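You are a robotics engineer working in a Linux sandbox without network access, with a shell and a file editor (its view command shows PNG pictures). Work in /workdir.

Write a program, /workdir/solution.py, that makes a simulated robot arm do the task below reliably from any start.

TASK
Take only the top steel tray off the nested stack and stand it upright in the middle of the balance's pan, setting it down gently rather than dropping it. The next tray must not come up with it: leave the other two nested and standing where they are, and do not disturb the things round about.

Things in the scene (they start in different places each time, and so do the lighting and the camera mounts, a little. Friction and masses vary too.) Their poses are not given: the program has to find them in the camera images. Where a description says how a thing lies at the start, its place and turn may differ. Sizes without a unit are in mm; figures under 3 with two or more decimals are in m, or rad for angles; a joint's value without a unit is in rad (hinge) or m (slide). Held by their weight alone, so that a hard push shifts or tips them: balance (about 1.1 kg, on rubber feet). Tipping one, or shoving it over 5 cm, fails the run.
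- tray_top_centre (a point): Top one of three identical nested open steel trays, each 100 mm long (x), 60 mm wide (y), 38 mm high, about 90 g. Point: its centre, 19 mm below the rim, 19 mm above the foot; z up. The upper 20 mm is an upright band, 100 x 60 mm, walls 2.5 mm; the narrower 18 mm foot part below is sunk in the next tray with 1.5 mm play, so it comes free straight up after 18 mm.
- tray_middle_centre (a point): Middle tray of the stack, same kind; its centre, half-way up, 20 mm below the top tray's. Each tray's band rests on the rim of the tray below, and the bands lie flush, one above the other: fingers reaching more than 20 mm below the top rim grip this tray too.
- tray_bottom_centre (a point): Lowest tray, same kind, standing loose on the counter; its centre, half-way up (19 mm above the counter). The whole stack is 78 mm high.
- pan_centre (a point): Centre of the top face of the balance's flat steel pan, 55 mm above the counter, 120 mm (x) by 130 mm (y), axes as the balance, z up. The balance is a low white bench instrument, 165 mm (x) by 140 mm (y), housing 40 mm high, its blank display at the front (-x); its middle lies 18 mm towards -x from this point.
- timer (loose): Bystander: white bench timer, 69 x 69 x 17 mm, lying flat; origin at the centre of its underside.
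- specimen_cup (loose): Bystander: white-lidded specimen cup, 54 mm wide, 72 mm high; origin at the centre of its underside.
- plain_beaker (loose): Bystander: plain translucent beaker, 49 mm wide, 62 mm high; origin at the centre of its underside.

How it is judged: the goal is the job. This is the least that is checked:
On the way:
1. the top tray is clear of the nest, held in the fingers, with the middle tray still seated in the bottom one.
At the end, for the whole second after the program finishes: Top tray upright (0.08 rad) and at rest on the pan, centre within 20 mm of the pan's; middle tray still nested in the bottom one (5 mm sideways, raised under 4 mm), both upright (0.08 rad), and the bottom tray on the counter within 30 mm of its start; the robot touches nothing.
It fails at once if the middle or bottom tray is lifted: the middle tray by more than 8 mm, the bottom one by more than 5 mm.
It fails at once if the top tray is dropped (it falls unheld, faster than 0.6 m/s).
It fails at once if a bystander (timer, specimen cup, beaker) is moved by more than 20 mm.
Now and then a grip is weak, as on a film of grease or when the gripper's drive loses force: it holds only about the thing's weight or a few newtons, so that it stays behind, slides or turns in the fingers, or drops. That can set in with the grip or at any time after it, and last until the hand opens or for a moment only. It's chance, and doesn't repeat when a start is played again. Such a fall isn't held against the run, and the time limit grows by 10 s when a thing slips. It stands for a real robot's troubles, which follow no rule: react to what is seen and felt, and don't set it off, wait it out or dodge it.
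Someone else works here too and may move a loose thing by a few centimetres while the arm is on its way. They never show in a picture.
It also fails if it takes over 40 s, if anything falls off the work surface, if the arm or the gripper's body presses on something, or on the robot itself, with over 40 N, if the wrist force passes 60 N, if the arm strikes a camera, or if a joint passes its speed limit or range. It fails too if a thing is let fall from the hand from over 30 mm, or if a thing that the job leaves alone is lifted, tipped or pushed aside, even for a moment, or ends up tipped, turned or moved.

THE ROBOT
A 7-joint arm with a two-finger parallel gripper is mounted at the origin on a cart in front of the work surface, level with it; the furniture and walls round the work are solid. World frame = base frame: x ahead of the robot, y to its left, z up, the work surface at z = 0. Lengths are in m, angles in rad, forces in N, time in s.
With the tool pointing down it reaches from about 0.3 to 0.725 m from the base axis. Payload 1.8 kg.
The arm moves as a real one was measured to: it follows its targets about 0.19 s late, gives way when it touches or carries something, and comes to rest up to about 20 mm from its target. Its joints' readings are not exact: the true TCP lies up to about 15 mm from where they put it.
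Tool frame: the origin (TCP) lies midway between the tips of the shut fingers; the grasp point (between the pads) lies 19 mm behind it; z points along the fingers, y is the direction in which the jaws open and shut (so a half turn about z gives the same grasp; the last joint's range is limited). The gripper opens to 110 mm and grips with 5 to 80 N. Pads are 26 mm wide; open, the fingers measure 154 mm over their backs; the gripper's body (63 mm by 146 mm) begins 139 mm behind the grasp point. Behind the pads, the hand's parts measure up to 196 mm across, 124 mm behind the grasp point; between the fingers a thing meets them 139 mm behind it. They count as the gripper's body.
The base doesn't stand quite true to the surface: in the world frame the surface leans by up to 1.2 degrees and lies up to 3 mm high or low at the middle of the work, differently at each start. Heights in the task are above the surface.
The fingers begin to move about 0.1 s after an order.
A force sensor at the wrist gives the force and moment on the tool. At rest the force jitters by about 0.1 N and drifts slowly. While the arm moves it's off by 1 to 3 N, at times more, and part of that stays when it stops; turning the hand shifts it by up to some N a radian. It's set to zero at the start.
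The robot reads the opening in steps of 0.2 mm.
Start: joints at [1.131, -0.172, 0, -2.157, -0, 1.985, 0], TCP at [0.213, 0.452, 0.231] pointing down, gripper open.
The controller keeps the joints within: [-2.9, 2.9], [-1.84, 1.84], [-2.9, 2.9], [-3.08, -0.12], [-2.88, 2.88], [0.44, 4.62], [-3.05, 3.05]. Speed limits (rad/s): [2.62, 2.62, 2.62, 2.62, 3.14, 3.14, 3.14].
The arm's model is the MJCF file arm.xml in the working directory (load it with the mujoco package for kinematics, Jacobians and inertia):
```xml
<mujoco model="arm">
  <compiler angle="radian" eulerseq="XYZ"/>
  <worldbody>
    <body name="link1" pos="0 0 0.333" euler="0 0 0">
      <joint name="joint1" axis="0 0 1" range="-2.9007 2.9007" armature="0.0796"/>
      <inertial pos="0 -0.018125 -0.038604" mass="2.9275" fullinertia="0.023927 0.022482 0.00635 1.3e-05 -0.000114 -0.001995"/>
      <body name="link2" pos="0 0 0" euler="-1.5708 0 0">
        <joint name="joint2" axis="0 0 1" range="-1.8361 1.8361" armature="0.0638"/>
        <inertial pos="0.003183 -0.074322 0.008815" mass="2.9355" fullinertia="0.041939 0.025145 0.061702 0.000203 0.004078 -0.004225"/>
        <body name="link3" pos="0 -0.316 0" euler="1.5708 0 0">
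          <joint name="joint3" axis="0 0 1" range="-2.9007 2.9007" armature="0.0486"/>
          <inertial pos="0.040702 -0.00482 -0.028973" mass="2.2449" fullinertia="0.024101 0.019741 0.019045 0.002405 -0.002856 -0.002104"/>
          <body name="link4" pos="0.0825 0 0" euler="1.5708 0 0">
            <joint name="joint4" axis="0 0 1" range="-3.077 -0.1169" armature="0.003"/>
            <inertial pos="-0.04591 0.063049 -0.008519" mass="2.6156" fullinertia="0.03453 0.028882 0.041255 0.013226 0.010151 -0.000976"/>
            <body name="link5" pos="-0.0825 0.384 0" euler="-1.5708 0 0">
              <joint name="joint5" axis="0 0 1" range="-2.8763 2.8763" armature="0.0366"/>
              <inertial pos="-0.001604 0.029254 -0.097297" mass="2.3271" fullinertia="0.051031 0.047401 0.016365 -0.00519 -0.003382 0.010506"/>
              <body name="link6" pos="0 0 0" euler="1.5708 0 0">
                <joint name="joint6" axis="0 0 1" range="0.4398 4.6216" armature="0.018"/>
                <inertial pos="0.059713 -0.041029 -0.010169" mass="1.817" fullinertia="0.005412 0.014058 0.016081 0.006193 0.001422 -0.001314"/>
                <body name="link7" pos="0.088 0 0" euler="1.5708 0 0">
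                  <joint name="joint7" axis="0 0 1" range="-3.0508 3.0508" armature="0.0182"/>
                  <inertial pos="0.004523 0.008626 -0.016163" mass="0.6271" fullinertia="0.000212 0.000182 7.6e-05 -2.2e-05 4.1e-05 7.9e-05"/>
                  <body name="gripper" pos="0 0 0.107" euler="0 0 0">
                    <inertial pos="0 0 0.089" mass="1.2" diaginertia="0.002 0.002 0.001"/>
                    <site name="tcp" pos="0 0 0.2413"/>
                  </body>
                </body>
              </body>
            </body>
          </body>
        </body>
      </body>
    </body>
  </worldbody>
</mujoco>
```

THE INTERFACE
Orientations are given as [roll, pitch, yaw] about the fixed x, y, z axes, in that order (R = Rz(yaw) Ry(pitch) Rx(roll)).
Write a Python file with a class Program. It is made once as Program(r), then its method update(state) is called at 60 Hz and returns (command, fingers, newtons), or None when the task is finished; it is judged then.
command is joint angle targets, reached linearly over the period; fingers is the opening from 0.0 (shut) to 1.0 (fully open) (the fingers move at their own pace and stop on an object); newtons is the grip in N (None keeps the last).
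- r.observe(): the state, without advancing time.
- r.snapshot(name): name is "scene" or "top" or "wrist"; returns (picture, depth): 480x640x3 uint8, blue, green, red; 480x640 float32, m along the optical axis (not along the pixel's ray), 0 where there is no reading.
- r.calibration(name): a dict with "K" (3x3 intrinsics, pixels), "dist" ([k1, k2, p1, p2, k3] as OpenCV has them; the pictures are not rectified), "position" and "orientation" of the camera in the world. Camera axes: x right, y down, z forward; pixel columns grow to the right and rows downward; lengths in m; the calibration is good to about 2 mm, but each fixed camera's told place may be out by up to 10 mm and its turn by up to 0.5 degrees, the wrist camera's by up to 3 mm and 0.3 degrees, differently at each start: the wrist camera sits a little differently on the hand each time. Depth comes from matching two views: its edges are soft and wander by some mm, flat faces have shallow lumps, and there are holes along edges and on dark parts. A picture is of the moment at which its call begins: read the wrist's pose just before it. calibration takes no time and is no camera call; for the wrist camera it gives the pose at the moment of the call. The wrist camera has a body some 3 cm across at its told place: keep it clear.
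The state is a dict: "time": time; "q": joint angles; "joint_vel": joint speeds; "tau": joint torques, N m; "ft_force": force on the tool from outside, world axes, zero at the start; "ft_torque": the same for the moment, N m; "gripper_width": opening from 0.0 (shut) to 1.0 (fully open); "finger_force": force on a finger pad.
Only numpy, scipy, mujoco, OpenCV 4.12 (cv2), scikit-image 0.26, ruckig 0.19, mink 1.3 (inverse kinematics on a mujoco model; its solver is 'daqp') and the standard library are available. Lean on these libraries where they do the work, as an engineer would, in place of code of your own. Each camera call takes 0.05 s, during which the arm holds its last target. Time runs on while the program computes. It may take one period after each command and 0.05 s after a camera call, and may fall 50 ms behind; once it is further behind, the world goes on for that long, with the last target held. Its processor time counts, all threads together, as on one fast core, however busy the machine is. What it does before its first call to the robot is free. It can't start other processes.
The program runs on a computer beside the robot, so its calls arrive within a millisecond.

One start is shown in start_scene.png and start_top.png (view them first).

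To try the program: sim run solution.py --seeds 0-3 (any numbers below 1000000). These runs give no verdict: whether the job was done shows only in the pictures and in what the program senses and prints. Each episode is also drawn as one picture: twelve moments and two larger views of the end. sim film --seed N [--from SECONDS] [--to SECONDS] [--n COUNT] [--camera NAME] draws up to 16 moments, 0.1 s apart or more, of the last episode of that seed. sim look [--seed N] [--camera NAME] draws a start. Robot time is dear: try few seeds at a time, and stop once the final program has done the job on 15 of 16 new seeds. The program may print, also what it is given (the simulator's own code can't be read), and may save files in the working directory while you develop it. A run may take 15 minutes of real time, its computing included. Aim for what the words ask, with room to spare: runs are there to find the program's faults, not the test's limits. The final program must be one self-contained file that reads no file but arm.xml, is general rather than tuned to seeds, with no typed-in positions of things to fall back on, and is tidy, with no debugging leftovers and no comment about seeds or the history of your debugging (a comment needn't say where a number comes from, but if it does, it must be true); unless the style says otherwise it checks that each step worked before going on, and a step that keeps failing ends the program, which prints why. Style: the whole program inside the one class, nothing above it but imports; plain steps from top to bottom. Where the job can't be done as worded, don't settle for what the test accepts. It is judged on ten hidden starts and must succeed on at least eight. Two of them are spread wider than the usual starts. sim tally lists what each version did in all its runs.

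View /workdir/start_scene.png

View /workdir/start_top.png

```bash
cd /workdir; ls -la; sim --help; sim run --help; nproc
```

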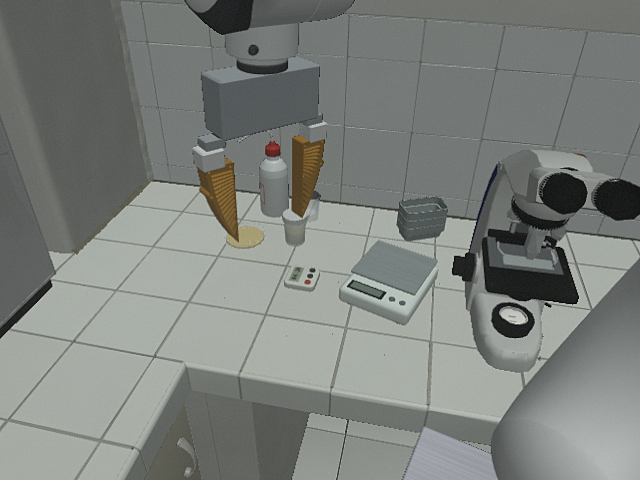

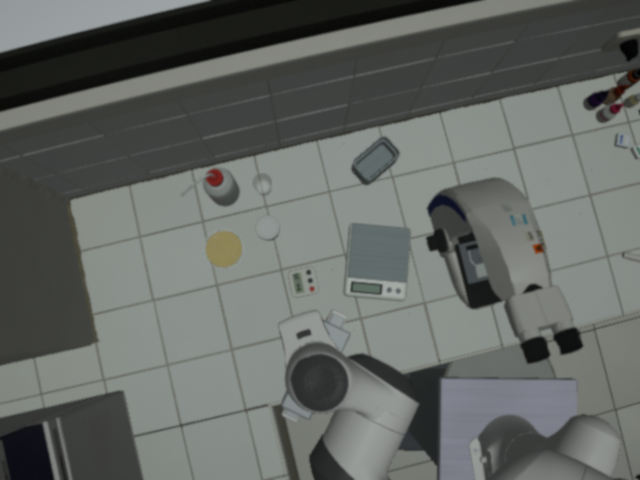

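```text
total 772
drwxr-xr-x  3 agent agent   4096 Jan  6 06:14 .
drwxr-xr-x 23 root  root    4096 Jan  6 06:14 ..
-rw-r--r--  1 agent agent   2521 Jan  1  1970 arm.xml
drwxr-xr-x  2 agent agent   4096 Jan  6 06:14 pics
-rw-r--r--  1 agent agent 468758 Jan  1  1970 start_scene.png
-rw-r--r--  1 agent agent 301309 Jan  1  1970 start_top.png
usage: sim [-h] {run,look,film,tally} ...

positional arguments:
  {run,look,film,tally}

options:
  -h, --help            show this help message and exit
usage: sim run [-h] [--seeds SEEDS] [--film] program

positional arguments:
  program

options:
  -h, --help     show this help message and exit
  --seeds SEEDS
  --film
4
```

```bash
cd /workdir; sim look --help; sim film --help; ls pics; cat > cap.py <<'E'
import numpy as np, pickle, time
class Program:
    def __init__(s,r):
        s.r=r; d={'state':r.observe()}
        for n in ('scene','top','wrist'):
            d[n]=(r.calibration(n),)+tuple(r.snapshot(n))
        print(d['state']); 
        for n in ('scene','top','wrist'): print(n,d[n][0])
        pickle.dump(d,open('data/cap_%d.pkl'%int(time.time()*1000),'wb'))
    def update(s,st): return None
E
mkdir -p data; sim run cap.py --seeds 0-5; ls data pics
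```

```text
usage: sim look [-h] [--seed SEED] [--camera CAMERA]

options:
  -h, --help       show this help message and exit
  --seed SEED
  --camera CAMERA
usage: sim film [-h] [--seed SEED] [--from START] [--to STOP] [--n N]
                [--camera CAMERA]

options:
  -h, --help       show this help message and exit
  --seed SEED
  --from START
  --to STOP
  --n N
  --camera CAMERA
seed 0: ran (1.45 s)
  peaks (forces smoothed over 0.04 s; joint_speed as a share of its limit): {'wrist_N': 0.03, 'joint_speed': 0.0}
  printed:
    {'time': 0.0, 'q': array([ 1.13098778e+00, -1.71673483e-01,  2.36754349e-05, -2.15961408e+00,
           -4.39498876e-08,  1.98541183e+00,  2.33309524e-05]), 'joint_vel': array([-1.00470073e-03,  1.83960669e-04, -8.93651913e-04,  3.81825385e-04,
            5.43919545e-04,  1.27055939e-03,  5.58084709e-05]), 'tau': array([ -0.1852636 , -27.50676798,  -0.33572394,  25.45623678,
             0.74020265,   2.72696212,   0.06049532]), 'ft_force': array([0., 0., 0.]), 'ft_torque': array([-0.00195024, -0.00126149, -0.00293348]), 'finger_force': 0.0, 'gripper_width': 1.0001266968325793}
    scene {'K': array([[501.95995733,   0.        , 324.58981188],
           [  0.        , 501.95995733, 242.10830148],
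           [  0.        ,   0.        ,   1.        ]]), 'dist': array([-0.02856794,  0.        ,  0.        ,  0.        ,  0.        ]), 'position': array([-0.30966181,  0.06214857,  0.61987916]), 'orientation': array([-2.16213988,  0.0409496 , -1.11438932])}
    top {'K': array([[616.41116886,   0.        , 316.52252754],
           [  0.        , 616.41116886, 242.49743501],
           [  0.        ,   0.        ,   1.        ]]), 'dist': array([-0.09825235,  0.        ,  0.        ,  0.        ,  0.        ]), 'position': array([0.31638536, 0.46656467, 1.37830766]), 'orientation': array([-3.04152521,  0.00961406, -1.57097776])}
    wrist {'K': array([[387.83946975,   0.        , 322.97403885],
           [  0.        , 387.83946975, 236.40495302],
           [  0.        ,   0.        ,   1.        ]]), 'dist': array([0.00315876, 0.        , 0.        , 0.        , 0.        ]), 'position': array([0.22308118, 0.53173205, 0.45068671]), 'orientation': array([ 2.90293869e+00, -7.98567652e-04, -4.39085061e-01])}
seed 1: ran (1.45 s)
  peaks (forces smoothed over 0.04 s; joint_speed as a share of its limit): {'wrist_N': 0.03, 'joint_speed': 0.0}
  printed:
    {'time': 0.0, 'q': array([ 1.13100271e+00, -1.71594876e-01, -6.63651217e-06, -2.15957660e+00,
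            4.11241511e-06,  1.98545957e+00, -6.26481149e-06]), 'joint_vel': array([-0.00083108, -0.0001184 ,  0.00115195,  0.0008142 ,  0.00077865,
            0.00057803,  0.00057693]), 'tau': array([ -0.44805781, -26.93017034,  -0.627996  ,  25.62905626,
             0.77559289,   2.8013166 ,   0.05888342]), 'ft_force': array([0., 0., 0.]), 'ft_torque': array([ 0.00289478, -0.00662313,  0.00195952]), 'finger_force': 0.0, 'gripper_width': 1.0001266968325793}
    scene {'K': array([[501.95995733,   0.        , 324.58981188],
           [  0.        , 501.95995733, 242.10830148],
           [  0.        ,   0.        ,   1.        ]]), 'dist': array([-0.02856794,  0.        ,  0.        ,  0.        ,  0.        ]), 'position': array([-0.28160343,  0.08931001,  0.63245284]), 'orientation': array([-2.17284577,  0.01205745, -1.09725996])}
    top {'K': array([[616.41116886,   0.        , 316.52252754],
           [  0.        , 616.41116886, 242.49743501],
           [  0.        ,   0.        ,   1.        ]]), 'dist': array([-0.09825235,  0.        ,  0.        ,  0.        ,  0.        ]), 'position': array([0.33340186, 0.47422535, 1.3695564 ]), 'orientation': array([-3.08191462, -0.00394853, -1.58986274])}
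    wrist {'K': array([[387.83946975,   0.        , 322.97403885],
           [  0.        , 387.83946975, 236.40495302],
           [  0.        ,   0.        ,   1.        ]]), 'dist': array([0.00315876, 0.        , 0.        , 0.        , 0.        ]), 'position': array([0.22309401, 0.53174793, 0.45067895]), 'orientation': array([ 2.90293451e+00, -7.96862641e-04, -4.39094377e-01])}
seed 2: ran (1.45 s)
  peaks (forces smoothed over 0.04 s; joint_speed as a share of its limit): {'wrist_N': 0.03, 'joint_speed': 0.0}
  printed:
    {'time': 0.0, 'q': array([ 1.13102285e+00, -1.71672820e-01,  1.24925932e-05, -2.15962721e+00,
           -1.21326660e-05,  1.98546316e+00,  3.84402288e-06]), 'joint_vel': array([ 6.70085167e-04,  1.35332732e-04,  4.79055362e-04, -9.29895602e-04,
            3.77436877e-04,  1.53742538e-04,  6.17963314e-05]), 'tau': array([-1.19744878e-01, -2.76221387e+01, -3.09214201e-01,  2.54283980e+01,
            7.56671667e-01,  2.71758294e+00,  5.58548709e-03]), 'ft_force': array([0., 0., 0.]), 'ft_torque': array([ 0.00072904,  0.00380346, -0.0020715 ]), 'finger_force': 0.0, 'gripper_width': 1.0001266968325793}
    scene {'K': array([[501.95995733,   0.        , 324.58981188],
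           [  0.        , 501.95995733, 242.10830148],
           [  0.        ,   0.        ,   1.        ]]), 'dist': array([-0.02856794,  0.        ,  0.        ,  0.        ,  0.        ]), 'position': array([-0.31801437,  0.06337128,  0.61725742]), 'orientation': array([-2.15864907,  0.01202234, -1.0976889 ])}
    top {'K': array([[616.41116886,   0.        , 316.52252754],
           [  0.        , 616.41116886, 242.49743501],
           [  0.        ,   0.        ,   1.        ]]), 'dist': array([-0.09825235,  0.        ,  0.        ,  0.        ,  0.        ]), 'position': array([0.29558762, 0.4438543 , 1.39993577]), 'orientation': array([-3.03940098,  0.02073752, -1.60072149])}
    wrist {'K': array([[387.83946975,   0.        , 322.97403885],
           [  0.        , 387.83946975, 236.40495302],
           [  0.        ,   0.        ,   1.        ]]), 'dist': array([0.00315876, 0.        , 0.        , 0.        , 0.        ]), 'position': array([0.22308099, 0.53172783, 0.45068822]), 'orientation': array([ 2.90294030e+00, -7.98414248e-04, -4.39085216e-01])}
seed 3: ran (1.45 s)
  peaks (forces smoothed over 0.04 s; joint_speed as a share of its limit): {'wrist_N': 0.04, 'joint_speed': 0.0}
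  printed:
    {'time': 0.0, 'q': array([ 1.13101135e+00, -1.71672637e-01, -5.26351485e-05, -2.15962648e+00,
            2.42754107e-05,  1.98544176e+00,  8.40372827e-06]), 'joint_vel': array([ 5.84601767e-06,  1.38550017e-04, -4.15907966e-04, -5.54896392e-04,
           -2.17393929e-04, -2.61194930e-04,  8.62194588e-05]), 'tau': array([  0.42859983, -27.58665516,   0.30032597,  25.38292412,
             0.78616419,   2.74705829,   0.06924635]), 'ft_force': array([0., 0., 0.]), 'ft_torque': array([-0.0019266 , -0.00267833, -0.00409563]), 'finger_force': 0.0, 'gripper_width': 1.0001266968325793}
    scene {'K': array([[501.95995733,   0.        , 324.58981188],
           [  0.        , 501.95995733, 242.10830148],
           [  0.        ,   0.        ,   1.        ]]), 'dist': array([-0.02856794,  0.        ,  0.        ,  0.        ,  0.        ]), 'position': array([-0.31728348,  0.08100215,  0.61115081]), 'orientation': array([-2.14154053, -0.02867412, -1.06150379])}
    top {'K': array([[616.41116886,   0.        , 316.52252754],
           [  0.        , 616.41116886, 242.49743501],
           [  0.        ,   0.        ,   1.        ]]), 'dist': array([-0.09825235,  0.        ,  0.        ,  0.        ,  0.        ]), 'position': array([0.28764915, 0.45509245, 1.39016794]), 'orientation': array([-3.03812009,  0.0073443 , -1.58303833])}
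    wrist {'K': array([[387.83946975,   0.        , 322.97403885],
           [  0.        , 387.83946975, 236.40495302],
           [  0.        ,   0.        ,   1.        ]]), 'dist': array([0.00315876, 0.        , 0.        , 0.        , 0.        ]), 'position': array([0.22310591, 0.53171812, 0.45068733]), 'orientation': array([ 2.90293862e+00, -7.90094513e-04, -4.39131280e-01])}
seed 4: ran (1.45 s)
  peaks (forces smoothed over 0.04 s; joint_speed as a share of its limit): {'wrist_N': 0.03, 'joint_speed': 0.0}
  printed:
    {'time': 0.0, 'q': array([ 1.13100624e+00, -1.71593205e-01,  8.04493947e-06, -2.15955207e+00,
            7.08218384e-06,  1.98545045e+00, -2.40717649e-05]), 'joint_vel': array([-2.30311862e-04, -4.52438256e-04, -6.36027436e-05,  4.19789229e-04,
            6.03920257e-04, -4.20116576e-04,  4.92850676e-05]), 'tau': array([-2.93229458e-01, -2.70157059e+01, -5.27719141e-01,  2.55800529e+01,
            7.28800024e-01,  2.85254446e+00, -7.74234442e-03]), 'ft_force': array([0., 0., 0.]), 'ft_torque': array([ 0.00760729, -0.00546387,  0.00816936]), 'finger_force': 0.0, 'gripper_width': 1.0001266968325793}
    scene {'K': array([[501.95995733,   0.        , 324.58981188],
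           [  0.        , 501.95995733, 242.10830148],
           [  0.        ,   0.        ,   1.        ]]), 'dist': array([-0.02856794,  0.        ,  0.        ,  0.        ,  0.        ]), 'position': array([-0.29175779,  0.09712587,  0.65805276]), 'orientation': array([-2.20442977e+00, -2.06143354e-03, -1.10741911e+00])}
    top {'K': array([[616.41116886,   0.        , 316.52252754],
           [  0.        , 616.41116886, 242.49743501],
           [  0.        ,   0.        ,   1.        ]]), 'dist': array([-0.09825235,  0.        ,  0.        ,  0.        ,  0.        ]), 'position': array([0.32946923, 0.47615753, 1.36688312]), 'orientation': array([-3.04930174, -0.00767661, -1.60567717])}
    wrist {'K': array([[387.83946975,   0.        , 322.97403885],
           [  0.        , 387.83946975, 236.40495302],
           [  0.        ,   0.        ,   1.        ]]), 'dist': array([0.00315876, 0.        , 0.        , 0.        , 0.        ]), 'position': array([0.22308832, 0.53175057, 0.45067869]), 'orientation': array([ 2.90293430e+00, -7.98458385e-04, -4.39085500e-01])}
seed 5: ran (1.45 s)
  peaks (forces smoothed over 0.04 s; joint_speed as a share of its limit): {'wrist_N': 0.03, 'joint_speed': 0.0}
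  printed:
    {'time': 0.0, 'q': array([ 1.13100942e+00, -1.71693489e-01,  4.22073255e-06, -2.15965612e+00,
            9.97281649e-06,  1.98542432e+00, -2.85126806e-05]), 'joint_vel': array([-0.00053566, -0.00058432,  0.00058017, -0.00013779,  0.00064511,
           -0.00102915, -0.00042088]), 'tau': array([ -0.21195193, -27.71344954,  -0.40847704,  25.34844907,
             0.71426785,   2.70098066,   0.08164188]), 'ft_force': array([0., 0., 0.]), 'ft_torque': array([-0.0006429 ,  0.00172085,  0.00275854]), 'finger_force': 0.0, 'gripper_width': 1.0001266968325793}
    scene {'K': array([[501.95995733,   0.        , 324.58981188],
           [  0.        , 501.95995733, 242.10830148],
           [  0.        ,   0.        ,   1.        ]]), 'dist': array([-0.02856794,  0.        ,  0.        ,  0.        ,  0.        ]), 'position': array([-0.30273152,  0.08900391,  0.61524735]), 'orientation': array([-2.13139139,  0.0257189 , -1.11358361])}
    top {'K': array([[616.41116886,   0.        , 316.52252754],
           [  0.        , 616.41116886, 242.49743501],
           [  0.        ,   0.        ,   1.        ]]), 'dist': array([-0.09825235,  0.        ,  0.        ,  0.        ,  0.        ]), 'position': array([0.28860633, 0.44621488, 1.3942697 ]), 'orientation': array([-3.03146383,  0.01530743, -1.59373868])}
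    wrist {'K': array([[387.83946975,   0.        , 322.97403885],
           [  0.        , 387.83946975, 236.40495302],
           [  0.        ,   0.        ,   1.        ]]), 'dist': array([0.00315876, 0.        , 0.        , 0.        , 0.        ]), 'position': array([0.22308088, 0.53172638, 0.45068904]), 'orientation': array([ 2.90294177e+00, -7.98554573e-04, -4.39085234e-01])}
6 run
data:
cap_1799216133471.pkl
cap_1799216133539.pkl
cap_1799216133887.pkl
cap_1799216133905.pkl
cap_1799216148917.pkl
cap_1799216149130.pkl

pics:
```

```bash
cd /workdir; cat > util.py <<'E'
import numpy as np, cv2, pickle, glob
from scipy.spatial.transform import Rotation as Rot
def cloud(cal,depth):
    v,u=np.mgrid[:480,:640]
    p=cv2.undistortPoints(np.c_[u.ravel(),v.ravel()].astype('f4')[:,None],cal['K'],cal['dist']).reshape(480,640,2)
    P=np.dstack([p,np.ones((480,640))])*depth[...,None]
    return P@Rot.from_euler('xyz',cal['orientation']).as_matrix().T+cal['position']
def hmap(P,ok,img=None,x=(0.1,0.9),y=(-0.1,0.9),res=0.002):
    Q=P[ok];H=np.full((int((x[1]-x[0])/res),int((y[1]-y[0])/res)),-1.)
    i=((x[1]-Q[:,0])/res).astype(int);j=((y[1]-Q[:,1])/res).astype(int)
    k=(i>=0)&(j>=0)&(i<H.shape[0])&(j<H.shape[1])
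    np.maximum.at(H,(i[k],j[k]),Q[k,2]);return H
def col(z,lo=-0.02,hi=0.13,ok=None):
    c=cv2.applyColorMap((np.clip((z-lo)/(hi-lo),0,1)*255).astype('u1'),cv2.COLORMAP_TURBO)
    if ok is not None:c[~ok]=0
    return c
E
cat > v.py <<'E'
from util import *
fs=sorted(glob.glob('data/cap*'))
d=pickle.load(open(fs[0],'rb'))
rows=[]
for n in ('scene','top','wrist'):
    c,i,z=d[n];P=cloud(c,z);rows.append(np.hstack([i,col(P[...,2],ok=z>0)]))
cv2.imwrite('pics/a.png',np.vstack(rows))
ims=[pickle.load(open(f,'rb'))['top'][1] for f in fs]
cv2.imwrite('pics/b.png',np.vstack([np.hstack(ims[:3]),np.hstack(ims[3:])]))
E
python3 v.py
```

View /workdir/pics/a.png

View /workdir/pics/b.png

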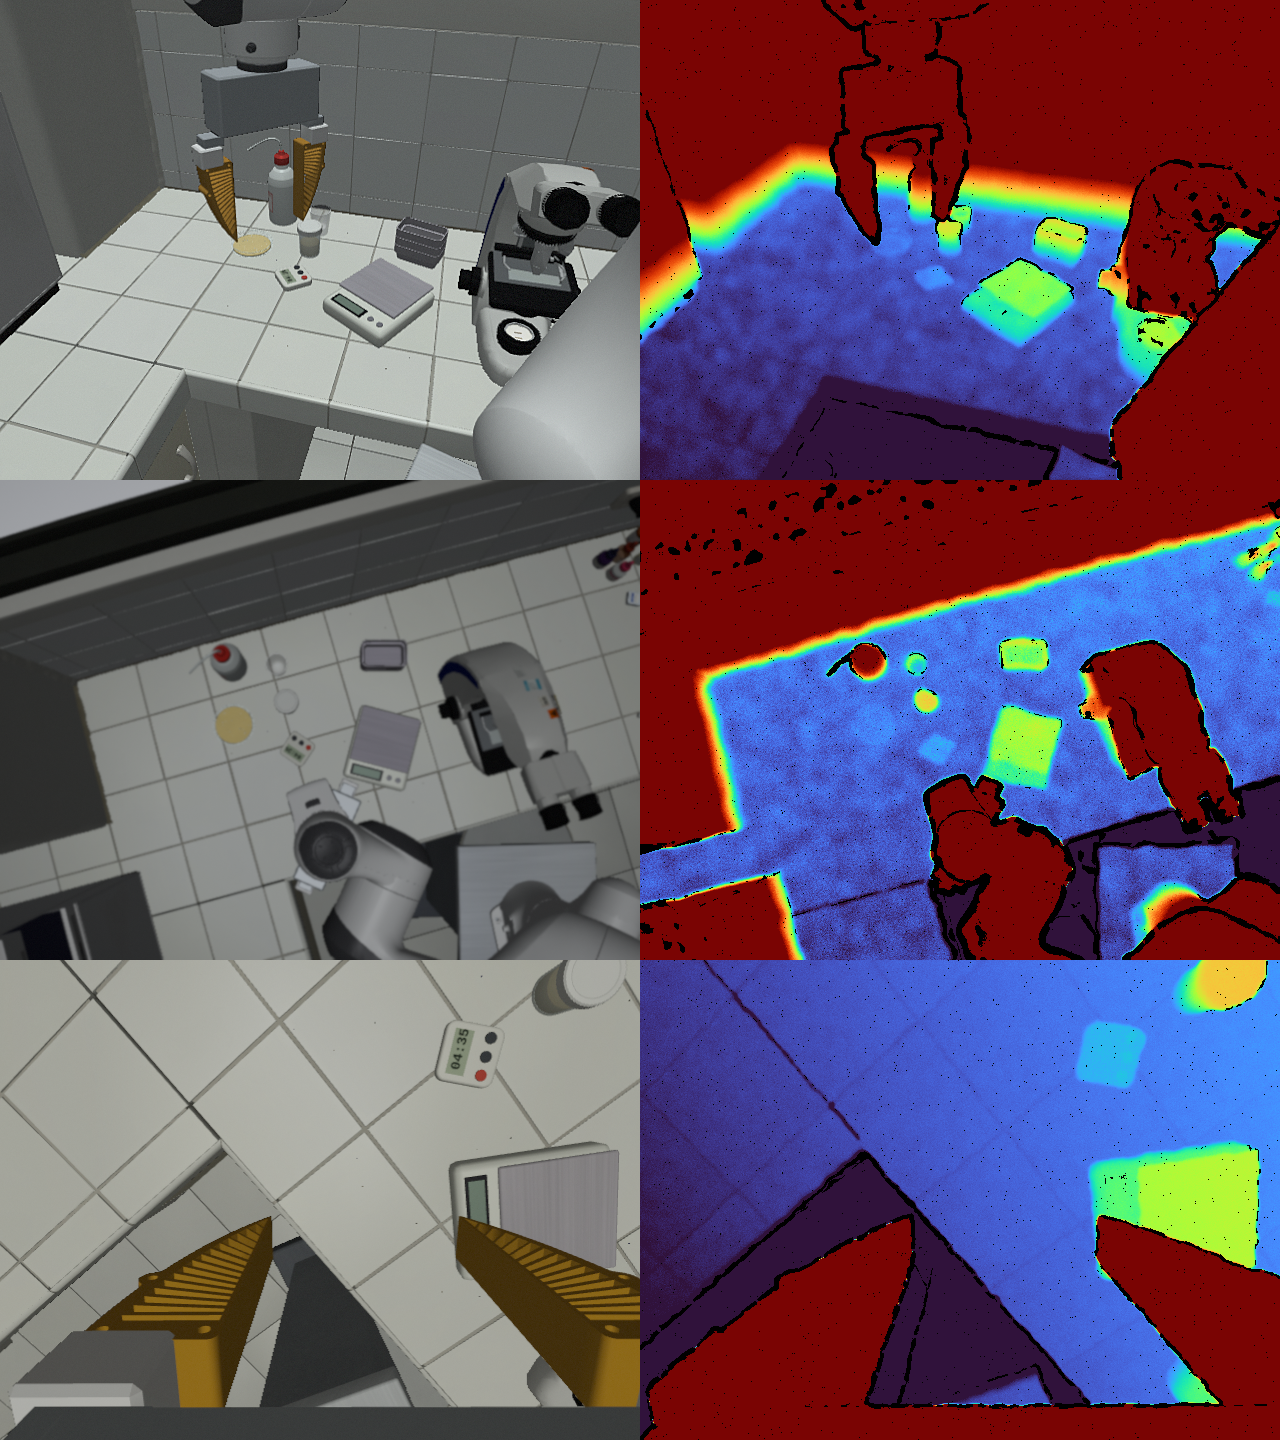

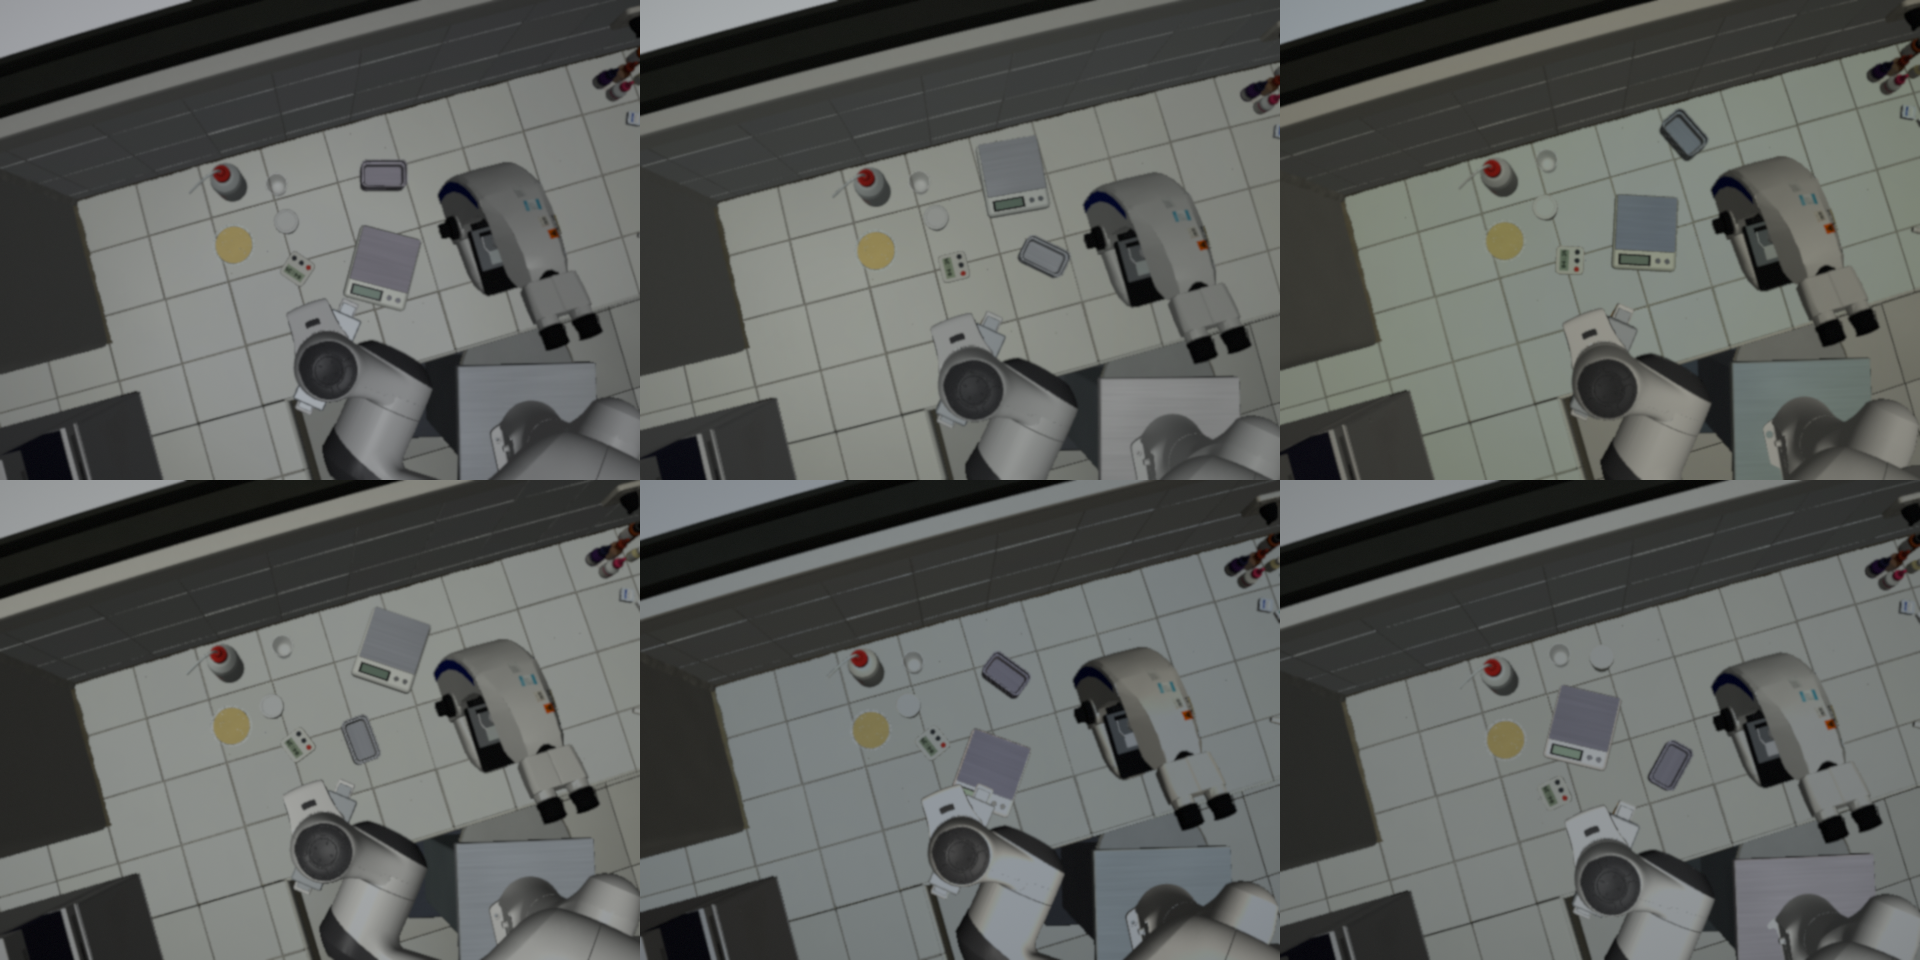

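```bash
cd /workdir; cat > v.py <<'E'
from util import *
import mujoco
fs=sorted(glob.glob('data/cap*'))
ims=[]
for f in fs:
    d=pickle.load(open(f,'rb'))
    c,i,z=d['top'];P=cloud(c,z);c2,i2,z2=d['scene'];P2=cloud(c2,z2)
    H=hmap(P,(z>0)&(P[...,2]<0.7),res=0.004,x=(0,.9),y=(-.1,.9)); H2=hmap(P2,(z2>0)&(P2[...,2]<0.7),res=0.004,x=(0,.9),y=(-.1,.9))
    im=cv2.resize(col(np.maximum(H,H2),0,0.5,np.maximum(H,H2)>-1),None,fx=2.5,fy=2.5,interpolation=0)
    for k in range(10): 
        cv2.line(im,(0,int(k*62.5)),(1000,int(k*62.5)),(255,255,255),1); cv2.line(im,(int(k*62.5),0),(int(k*62.5),1000),(255,255,255),1)
        cv2.putText(im,'%.1f'%(.9-.1*k),(0,int(k*62.5)),0,.4,(255,255,255));cv2.putText(im,'%.1f'%(.9-.1*k),(int(k*62.5),12),0,.4,(255,255,255))
    ims.append(im)
cv2.imwrite('pics/b.png',np.vstack([np.hstack(ims[:3]),np.hstack(ims[3:])]))
m=mujoco.MjModel.from_xml_path('arm.xml');D=mujoco.MjData(m);D.qpos[:]=d['state']['q'];mujoco.mj_forward(m,D)
p=D.site_xpos[0];R=D.site_xmat[0].reshape(3,3);print(p,R)
np.set_printoptions(precision=4,suppress=True)
c=d['wrist'][0];print(R.T@(c['position']-p),R.T@Rot.from_euler('xyz',c['orientation']).as_matrix())
import matplotlib; matplotlib.use('Agg'); import matplotlib.pyplot as plt
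fig,ax=plt.subplots(1,3,figsize=(18,9))
for n,cl in (('scene','r'),('top','g'),('wrist','b')):
    c,i,z=d[n];T=(cloud(c,z)[z>0]-p)@R;T=T[(np.abs(T[:,:2]).max(1)<.2)&(T[:,2]<.03)&(T[:,2]>-.5)]
    ax[0].plot(T[:,0],-T[:,2],cl+',');ax[1].plot(T[:,1],-T[:,2],cl+',');ax[2].plot(T[:,0],T[:,1],cl+',')
for a in ax:a.set_aspect(1);a.grid()
plt.tight_layout();plt.savefig('pics/a.png')
E
python3 v.py
```

View /workdir/pics/a.png

View /workdir/pics/b.png

```text
[0.21241919 0.45147676 0.22976713] [[ 4.25720685e-01  9.04853985e-01 -1.07910612e-03]
 [ 9.04851152e-01 -4.25722052e-01 -2.26446686e-03]
 [-2.50841113e-03 -1.24000303e-05 -9.99996854e-01]]
[ 0.0766 -0.0245 -0.2211] [[ 0.0007 -0.9722 -0.234 ]
 [ 1.      0.0005  0.0009]
 [-0.0008 -0.234   0.9722]]
Traceback (most recent call last):
  File "/workdir/v.py", line 19, in <module>
    import matplotlib; matplotlib.use('Agg'); import matplotlib.pyplot as plt
    ^^^^^^^^^^^^^^^^^
ModuleNotFoundError: No module named 'matplotlib'
```

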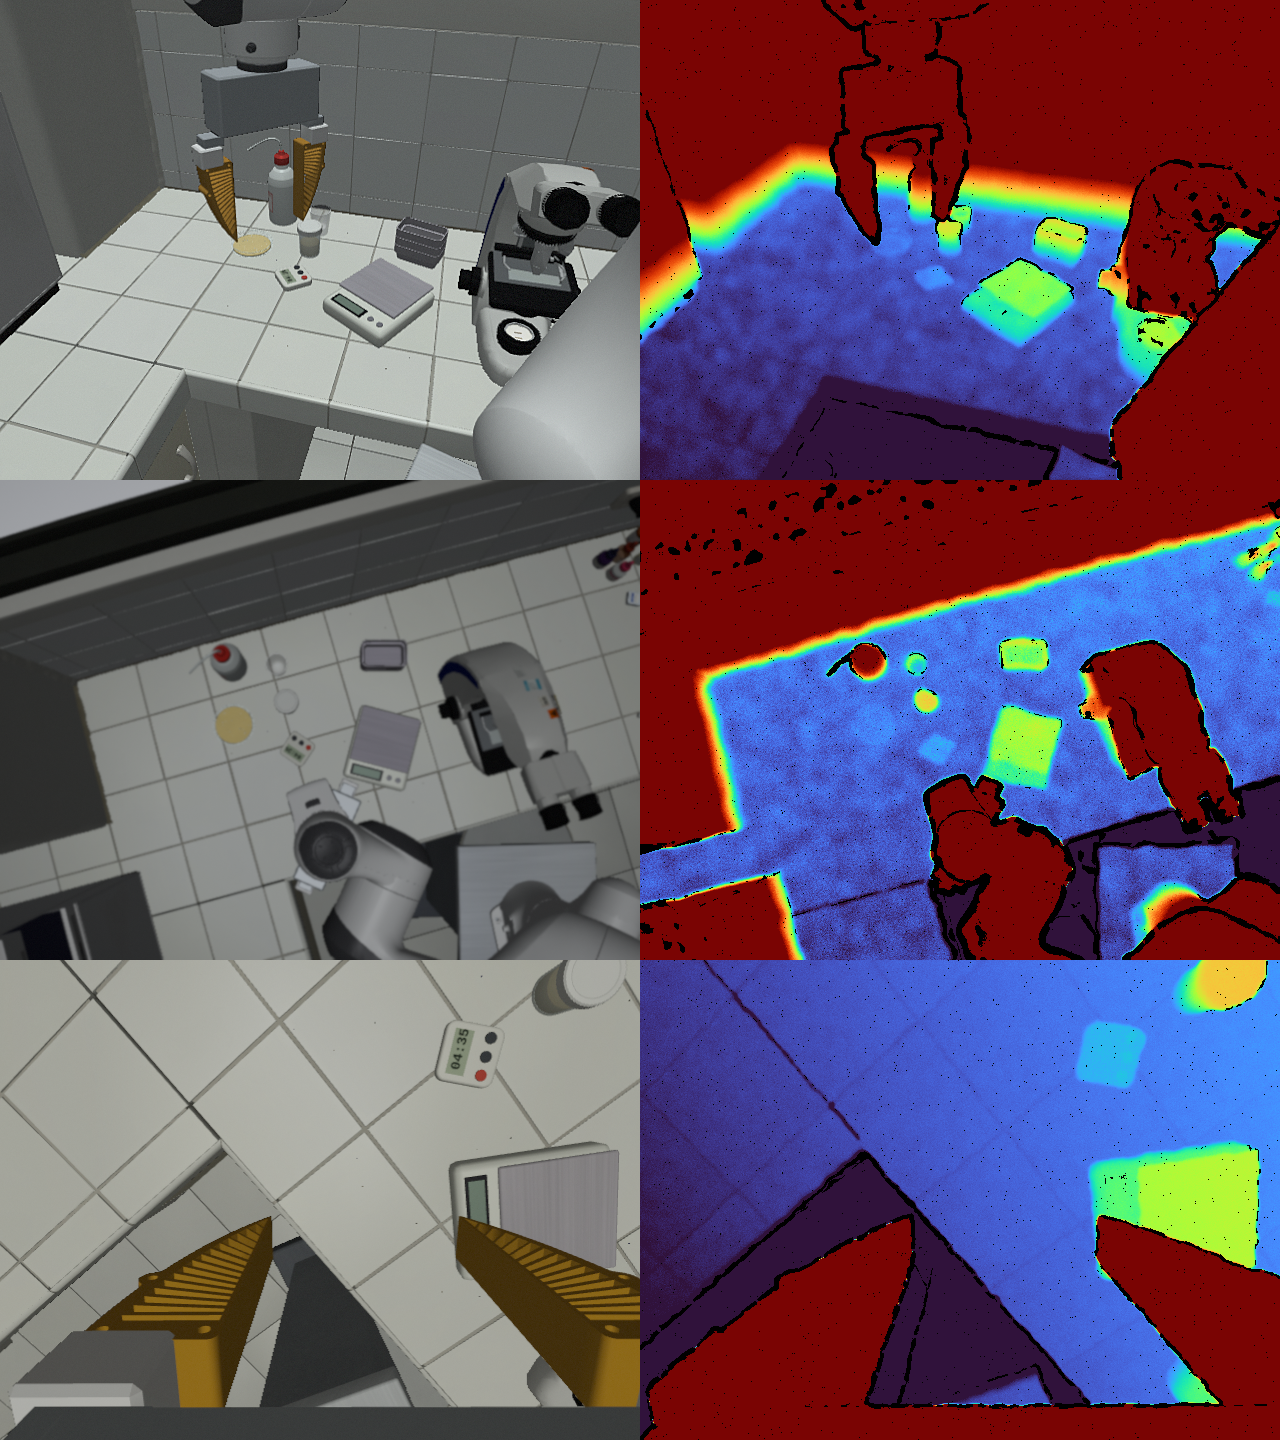

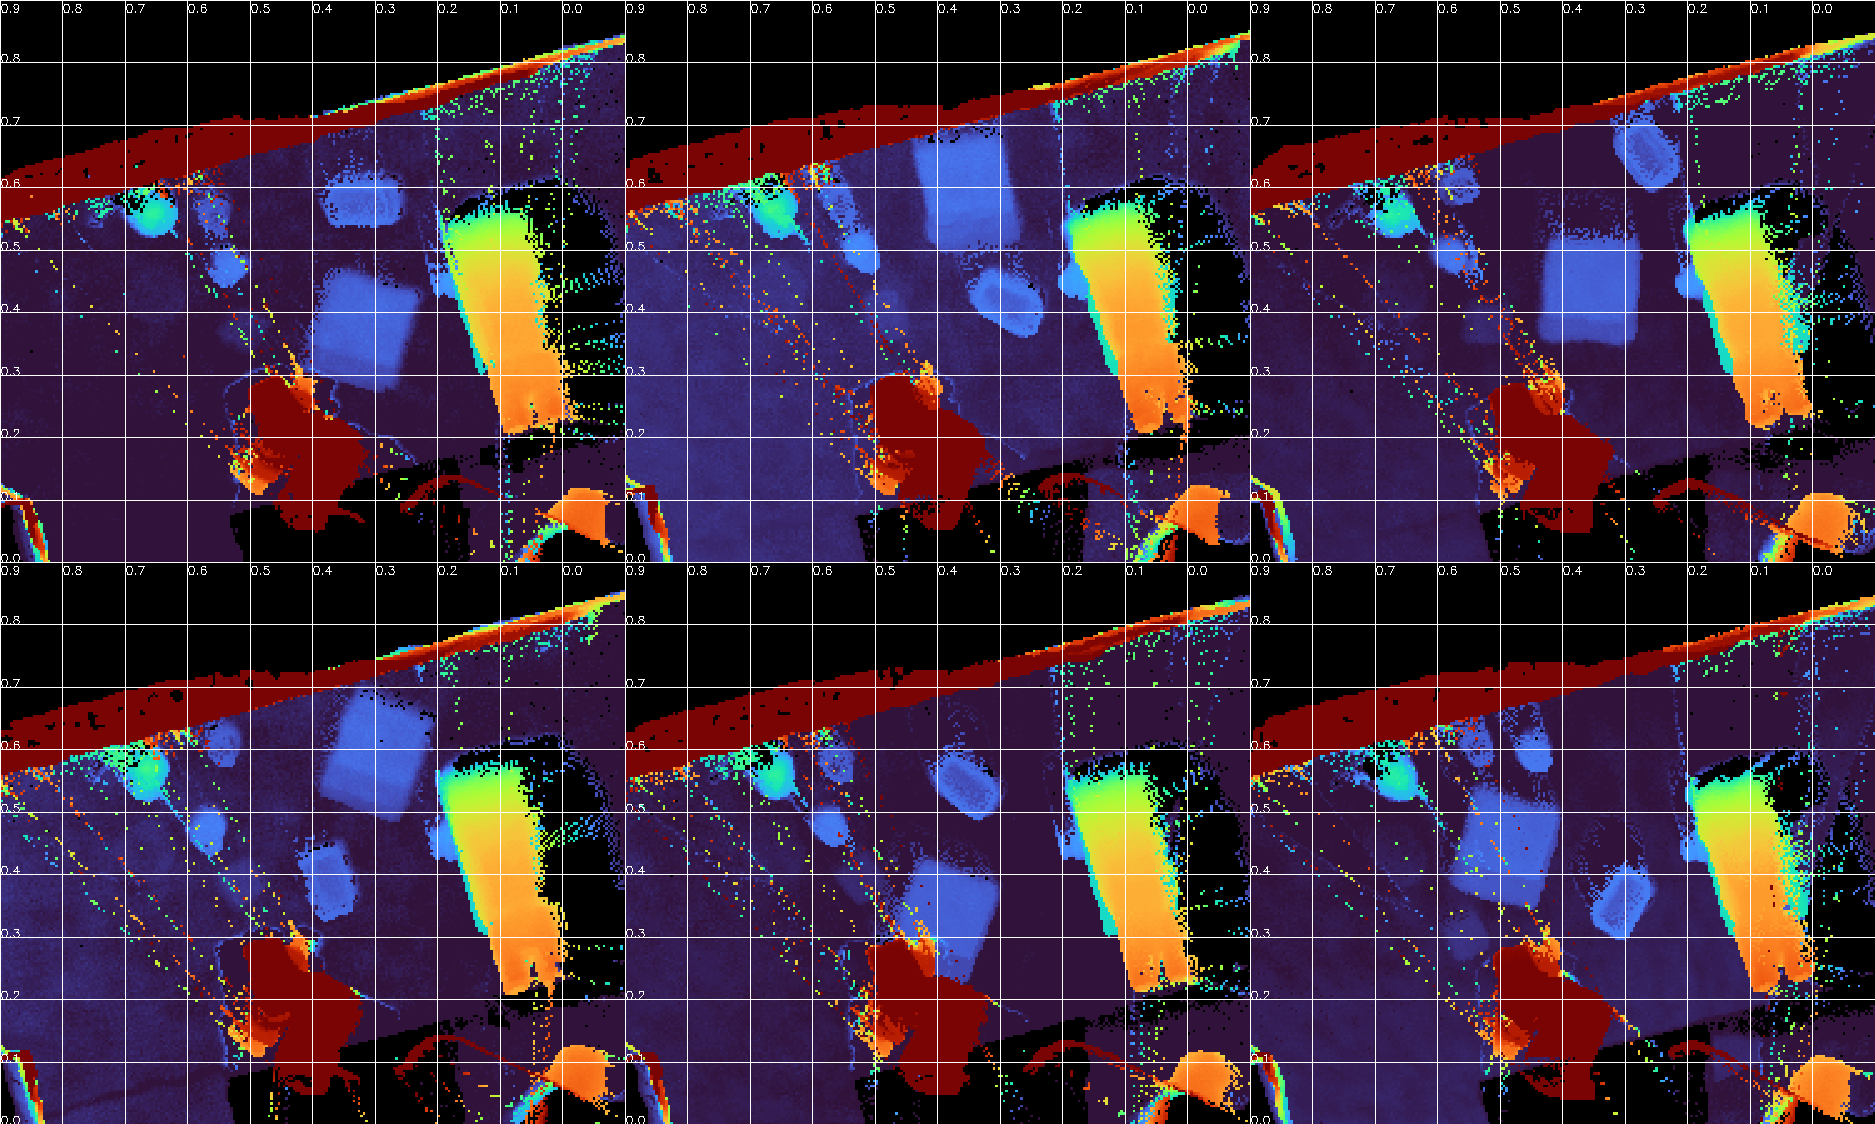

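```bash
cd /workdir; cat >> util.py <<'E'
def scat(pts,xr,yr,s=1500,g=0.05):
    W,H=int((xr[1]-xr[0])*s),int((yr[1]-yr[0])*s);im=np.full((H,W,3),255,'u1')
    for v in np.arange(np.ceil(xr[0]/g)*g,xr[1],g):
        u=int((v-xr[0])*s);cv2.line(im,(u,0),(u,H),(200,200,200));cv2.putText(im,'%.0f'%(v*1000),(u,10),0,.35,(0,0,0))
    for v in np.arange(np.ceil(yr[0]/g)*g,yr[1],g):
        u=int((yr[1]-v)*s);cv2.line(im,(0,u),(W,u),(200,200,200));cv2.putText(im,'%.0f'%(v*1000),(0,u),0,.35,(0,0,0))
    for x,y,c in pts:
        u=((x-xr[0])*s).astype(int);v=((yr[1]-y)*s).astype(int);k=(u>=0)&(u<W)&(v>=0)&(v<H);im[v[k],u[k]]=c
    return im
E
cat > v.py <<'E'
from util import *
import mujoco
fs=sorted(glob.glob('data/cap*'))
d=pickle.load(open(fs[0],'rb'))
m=mujoco.MjModel.from_xml_path('arm.xml');D=mujoco.MjData(m);D.qpos[:]=d['state']['q'];mujoco.mj_forward(m,D)
p=D.site_xpos[0];R=D.site_xmat[0].reshape(3,3)
A=[];B=[];C=[];Wl=[]
for n,cl in (('scene',(0,0,255)),('top',(0,150,0)),('wrist',(255,0,0))):
    c,i,z=d[n];P=cloud(c,z)[z>0];T=(P-p)@R;T=T[(np.abs(T[:,:2]).max(1)<.2)&(T[:,2]<.03)&(T[:,2]>-.6)]
    A.append((T[:,0],-T[:,2],cl));B.append((T[:,1],-T[:,2],cl));C.append((T[:,0],T[:,1],cl))
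    a=np.radians(14.5);P=P[(P[:,1]>.2)&(P[:,1]<.5)];Wl.append((P[:,0]*np.cos(a)+P[:,1]*np.sin(a),P[:,2],cl))
cv2.imwrite('pics/a.png',np.hstack([scat(A,(-.2,.2),(-.03,.57)),scat(B,(-.2,.2),(-.03,.57)),scat(Wl,(.5,1.1),(-.03,1.17),s=750,g=.1)[:900]]))
E
python3 v.py; for s in $(seq 6 25); do sim look --seed $s --camera top; done; ls pics
```

View /workdir/pics/a.png

```text
picture: /workdir/pics/look_1.png
picture: /workdir/pics/look_2.png
picture: /workdir/pics/look_3.png
picture: /workdir/pics/look_4.png
picture: /workdir/pics/look_5.png
picture: /workdir/pics/look_6.png
picture: /workdir/pics/look_7.png
picture: /workdir/pics/look_8.png
picture: /workdir/pics/look_9.png
picture: /workdir/pics/look_10.png
picture: /workdir/pics/look_11.png
picture: /workdir/pics/look_12.png
picture: /workdir/pics/look_13.png
picture: /workdir/pics/look_14.png
picture: /workdir/pics/look_15.png
picture: /workdir/pics/look_16.png
picture: /workdir/pics/look_17.png
picture: /workdir/pics/look_18.png
picture: /workdir/pics/look_19.png
picture: /workdir/pics/look_20.png
a.png
b.png
look_1.png
look_10.png
look_11.png
look_12.png
look_13.png
look_14.png
look_15.png
look_16.png
look_17.png
look_18.png
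look_19.png
look_2.png
look_20.png
look_3.png
look_4.png
look_5.png
look_6.png
look_7.png
look_8.png
look_9.png
```

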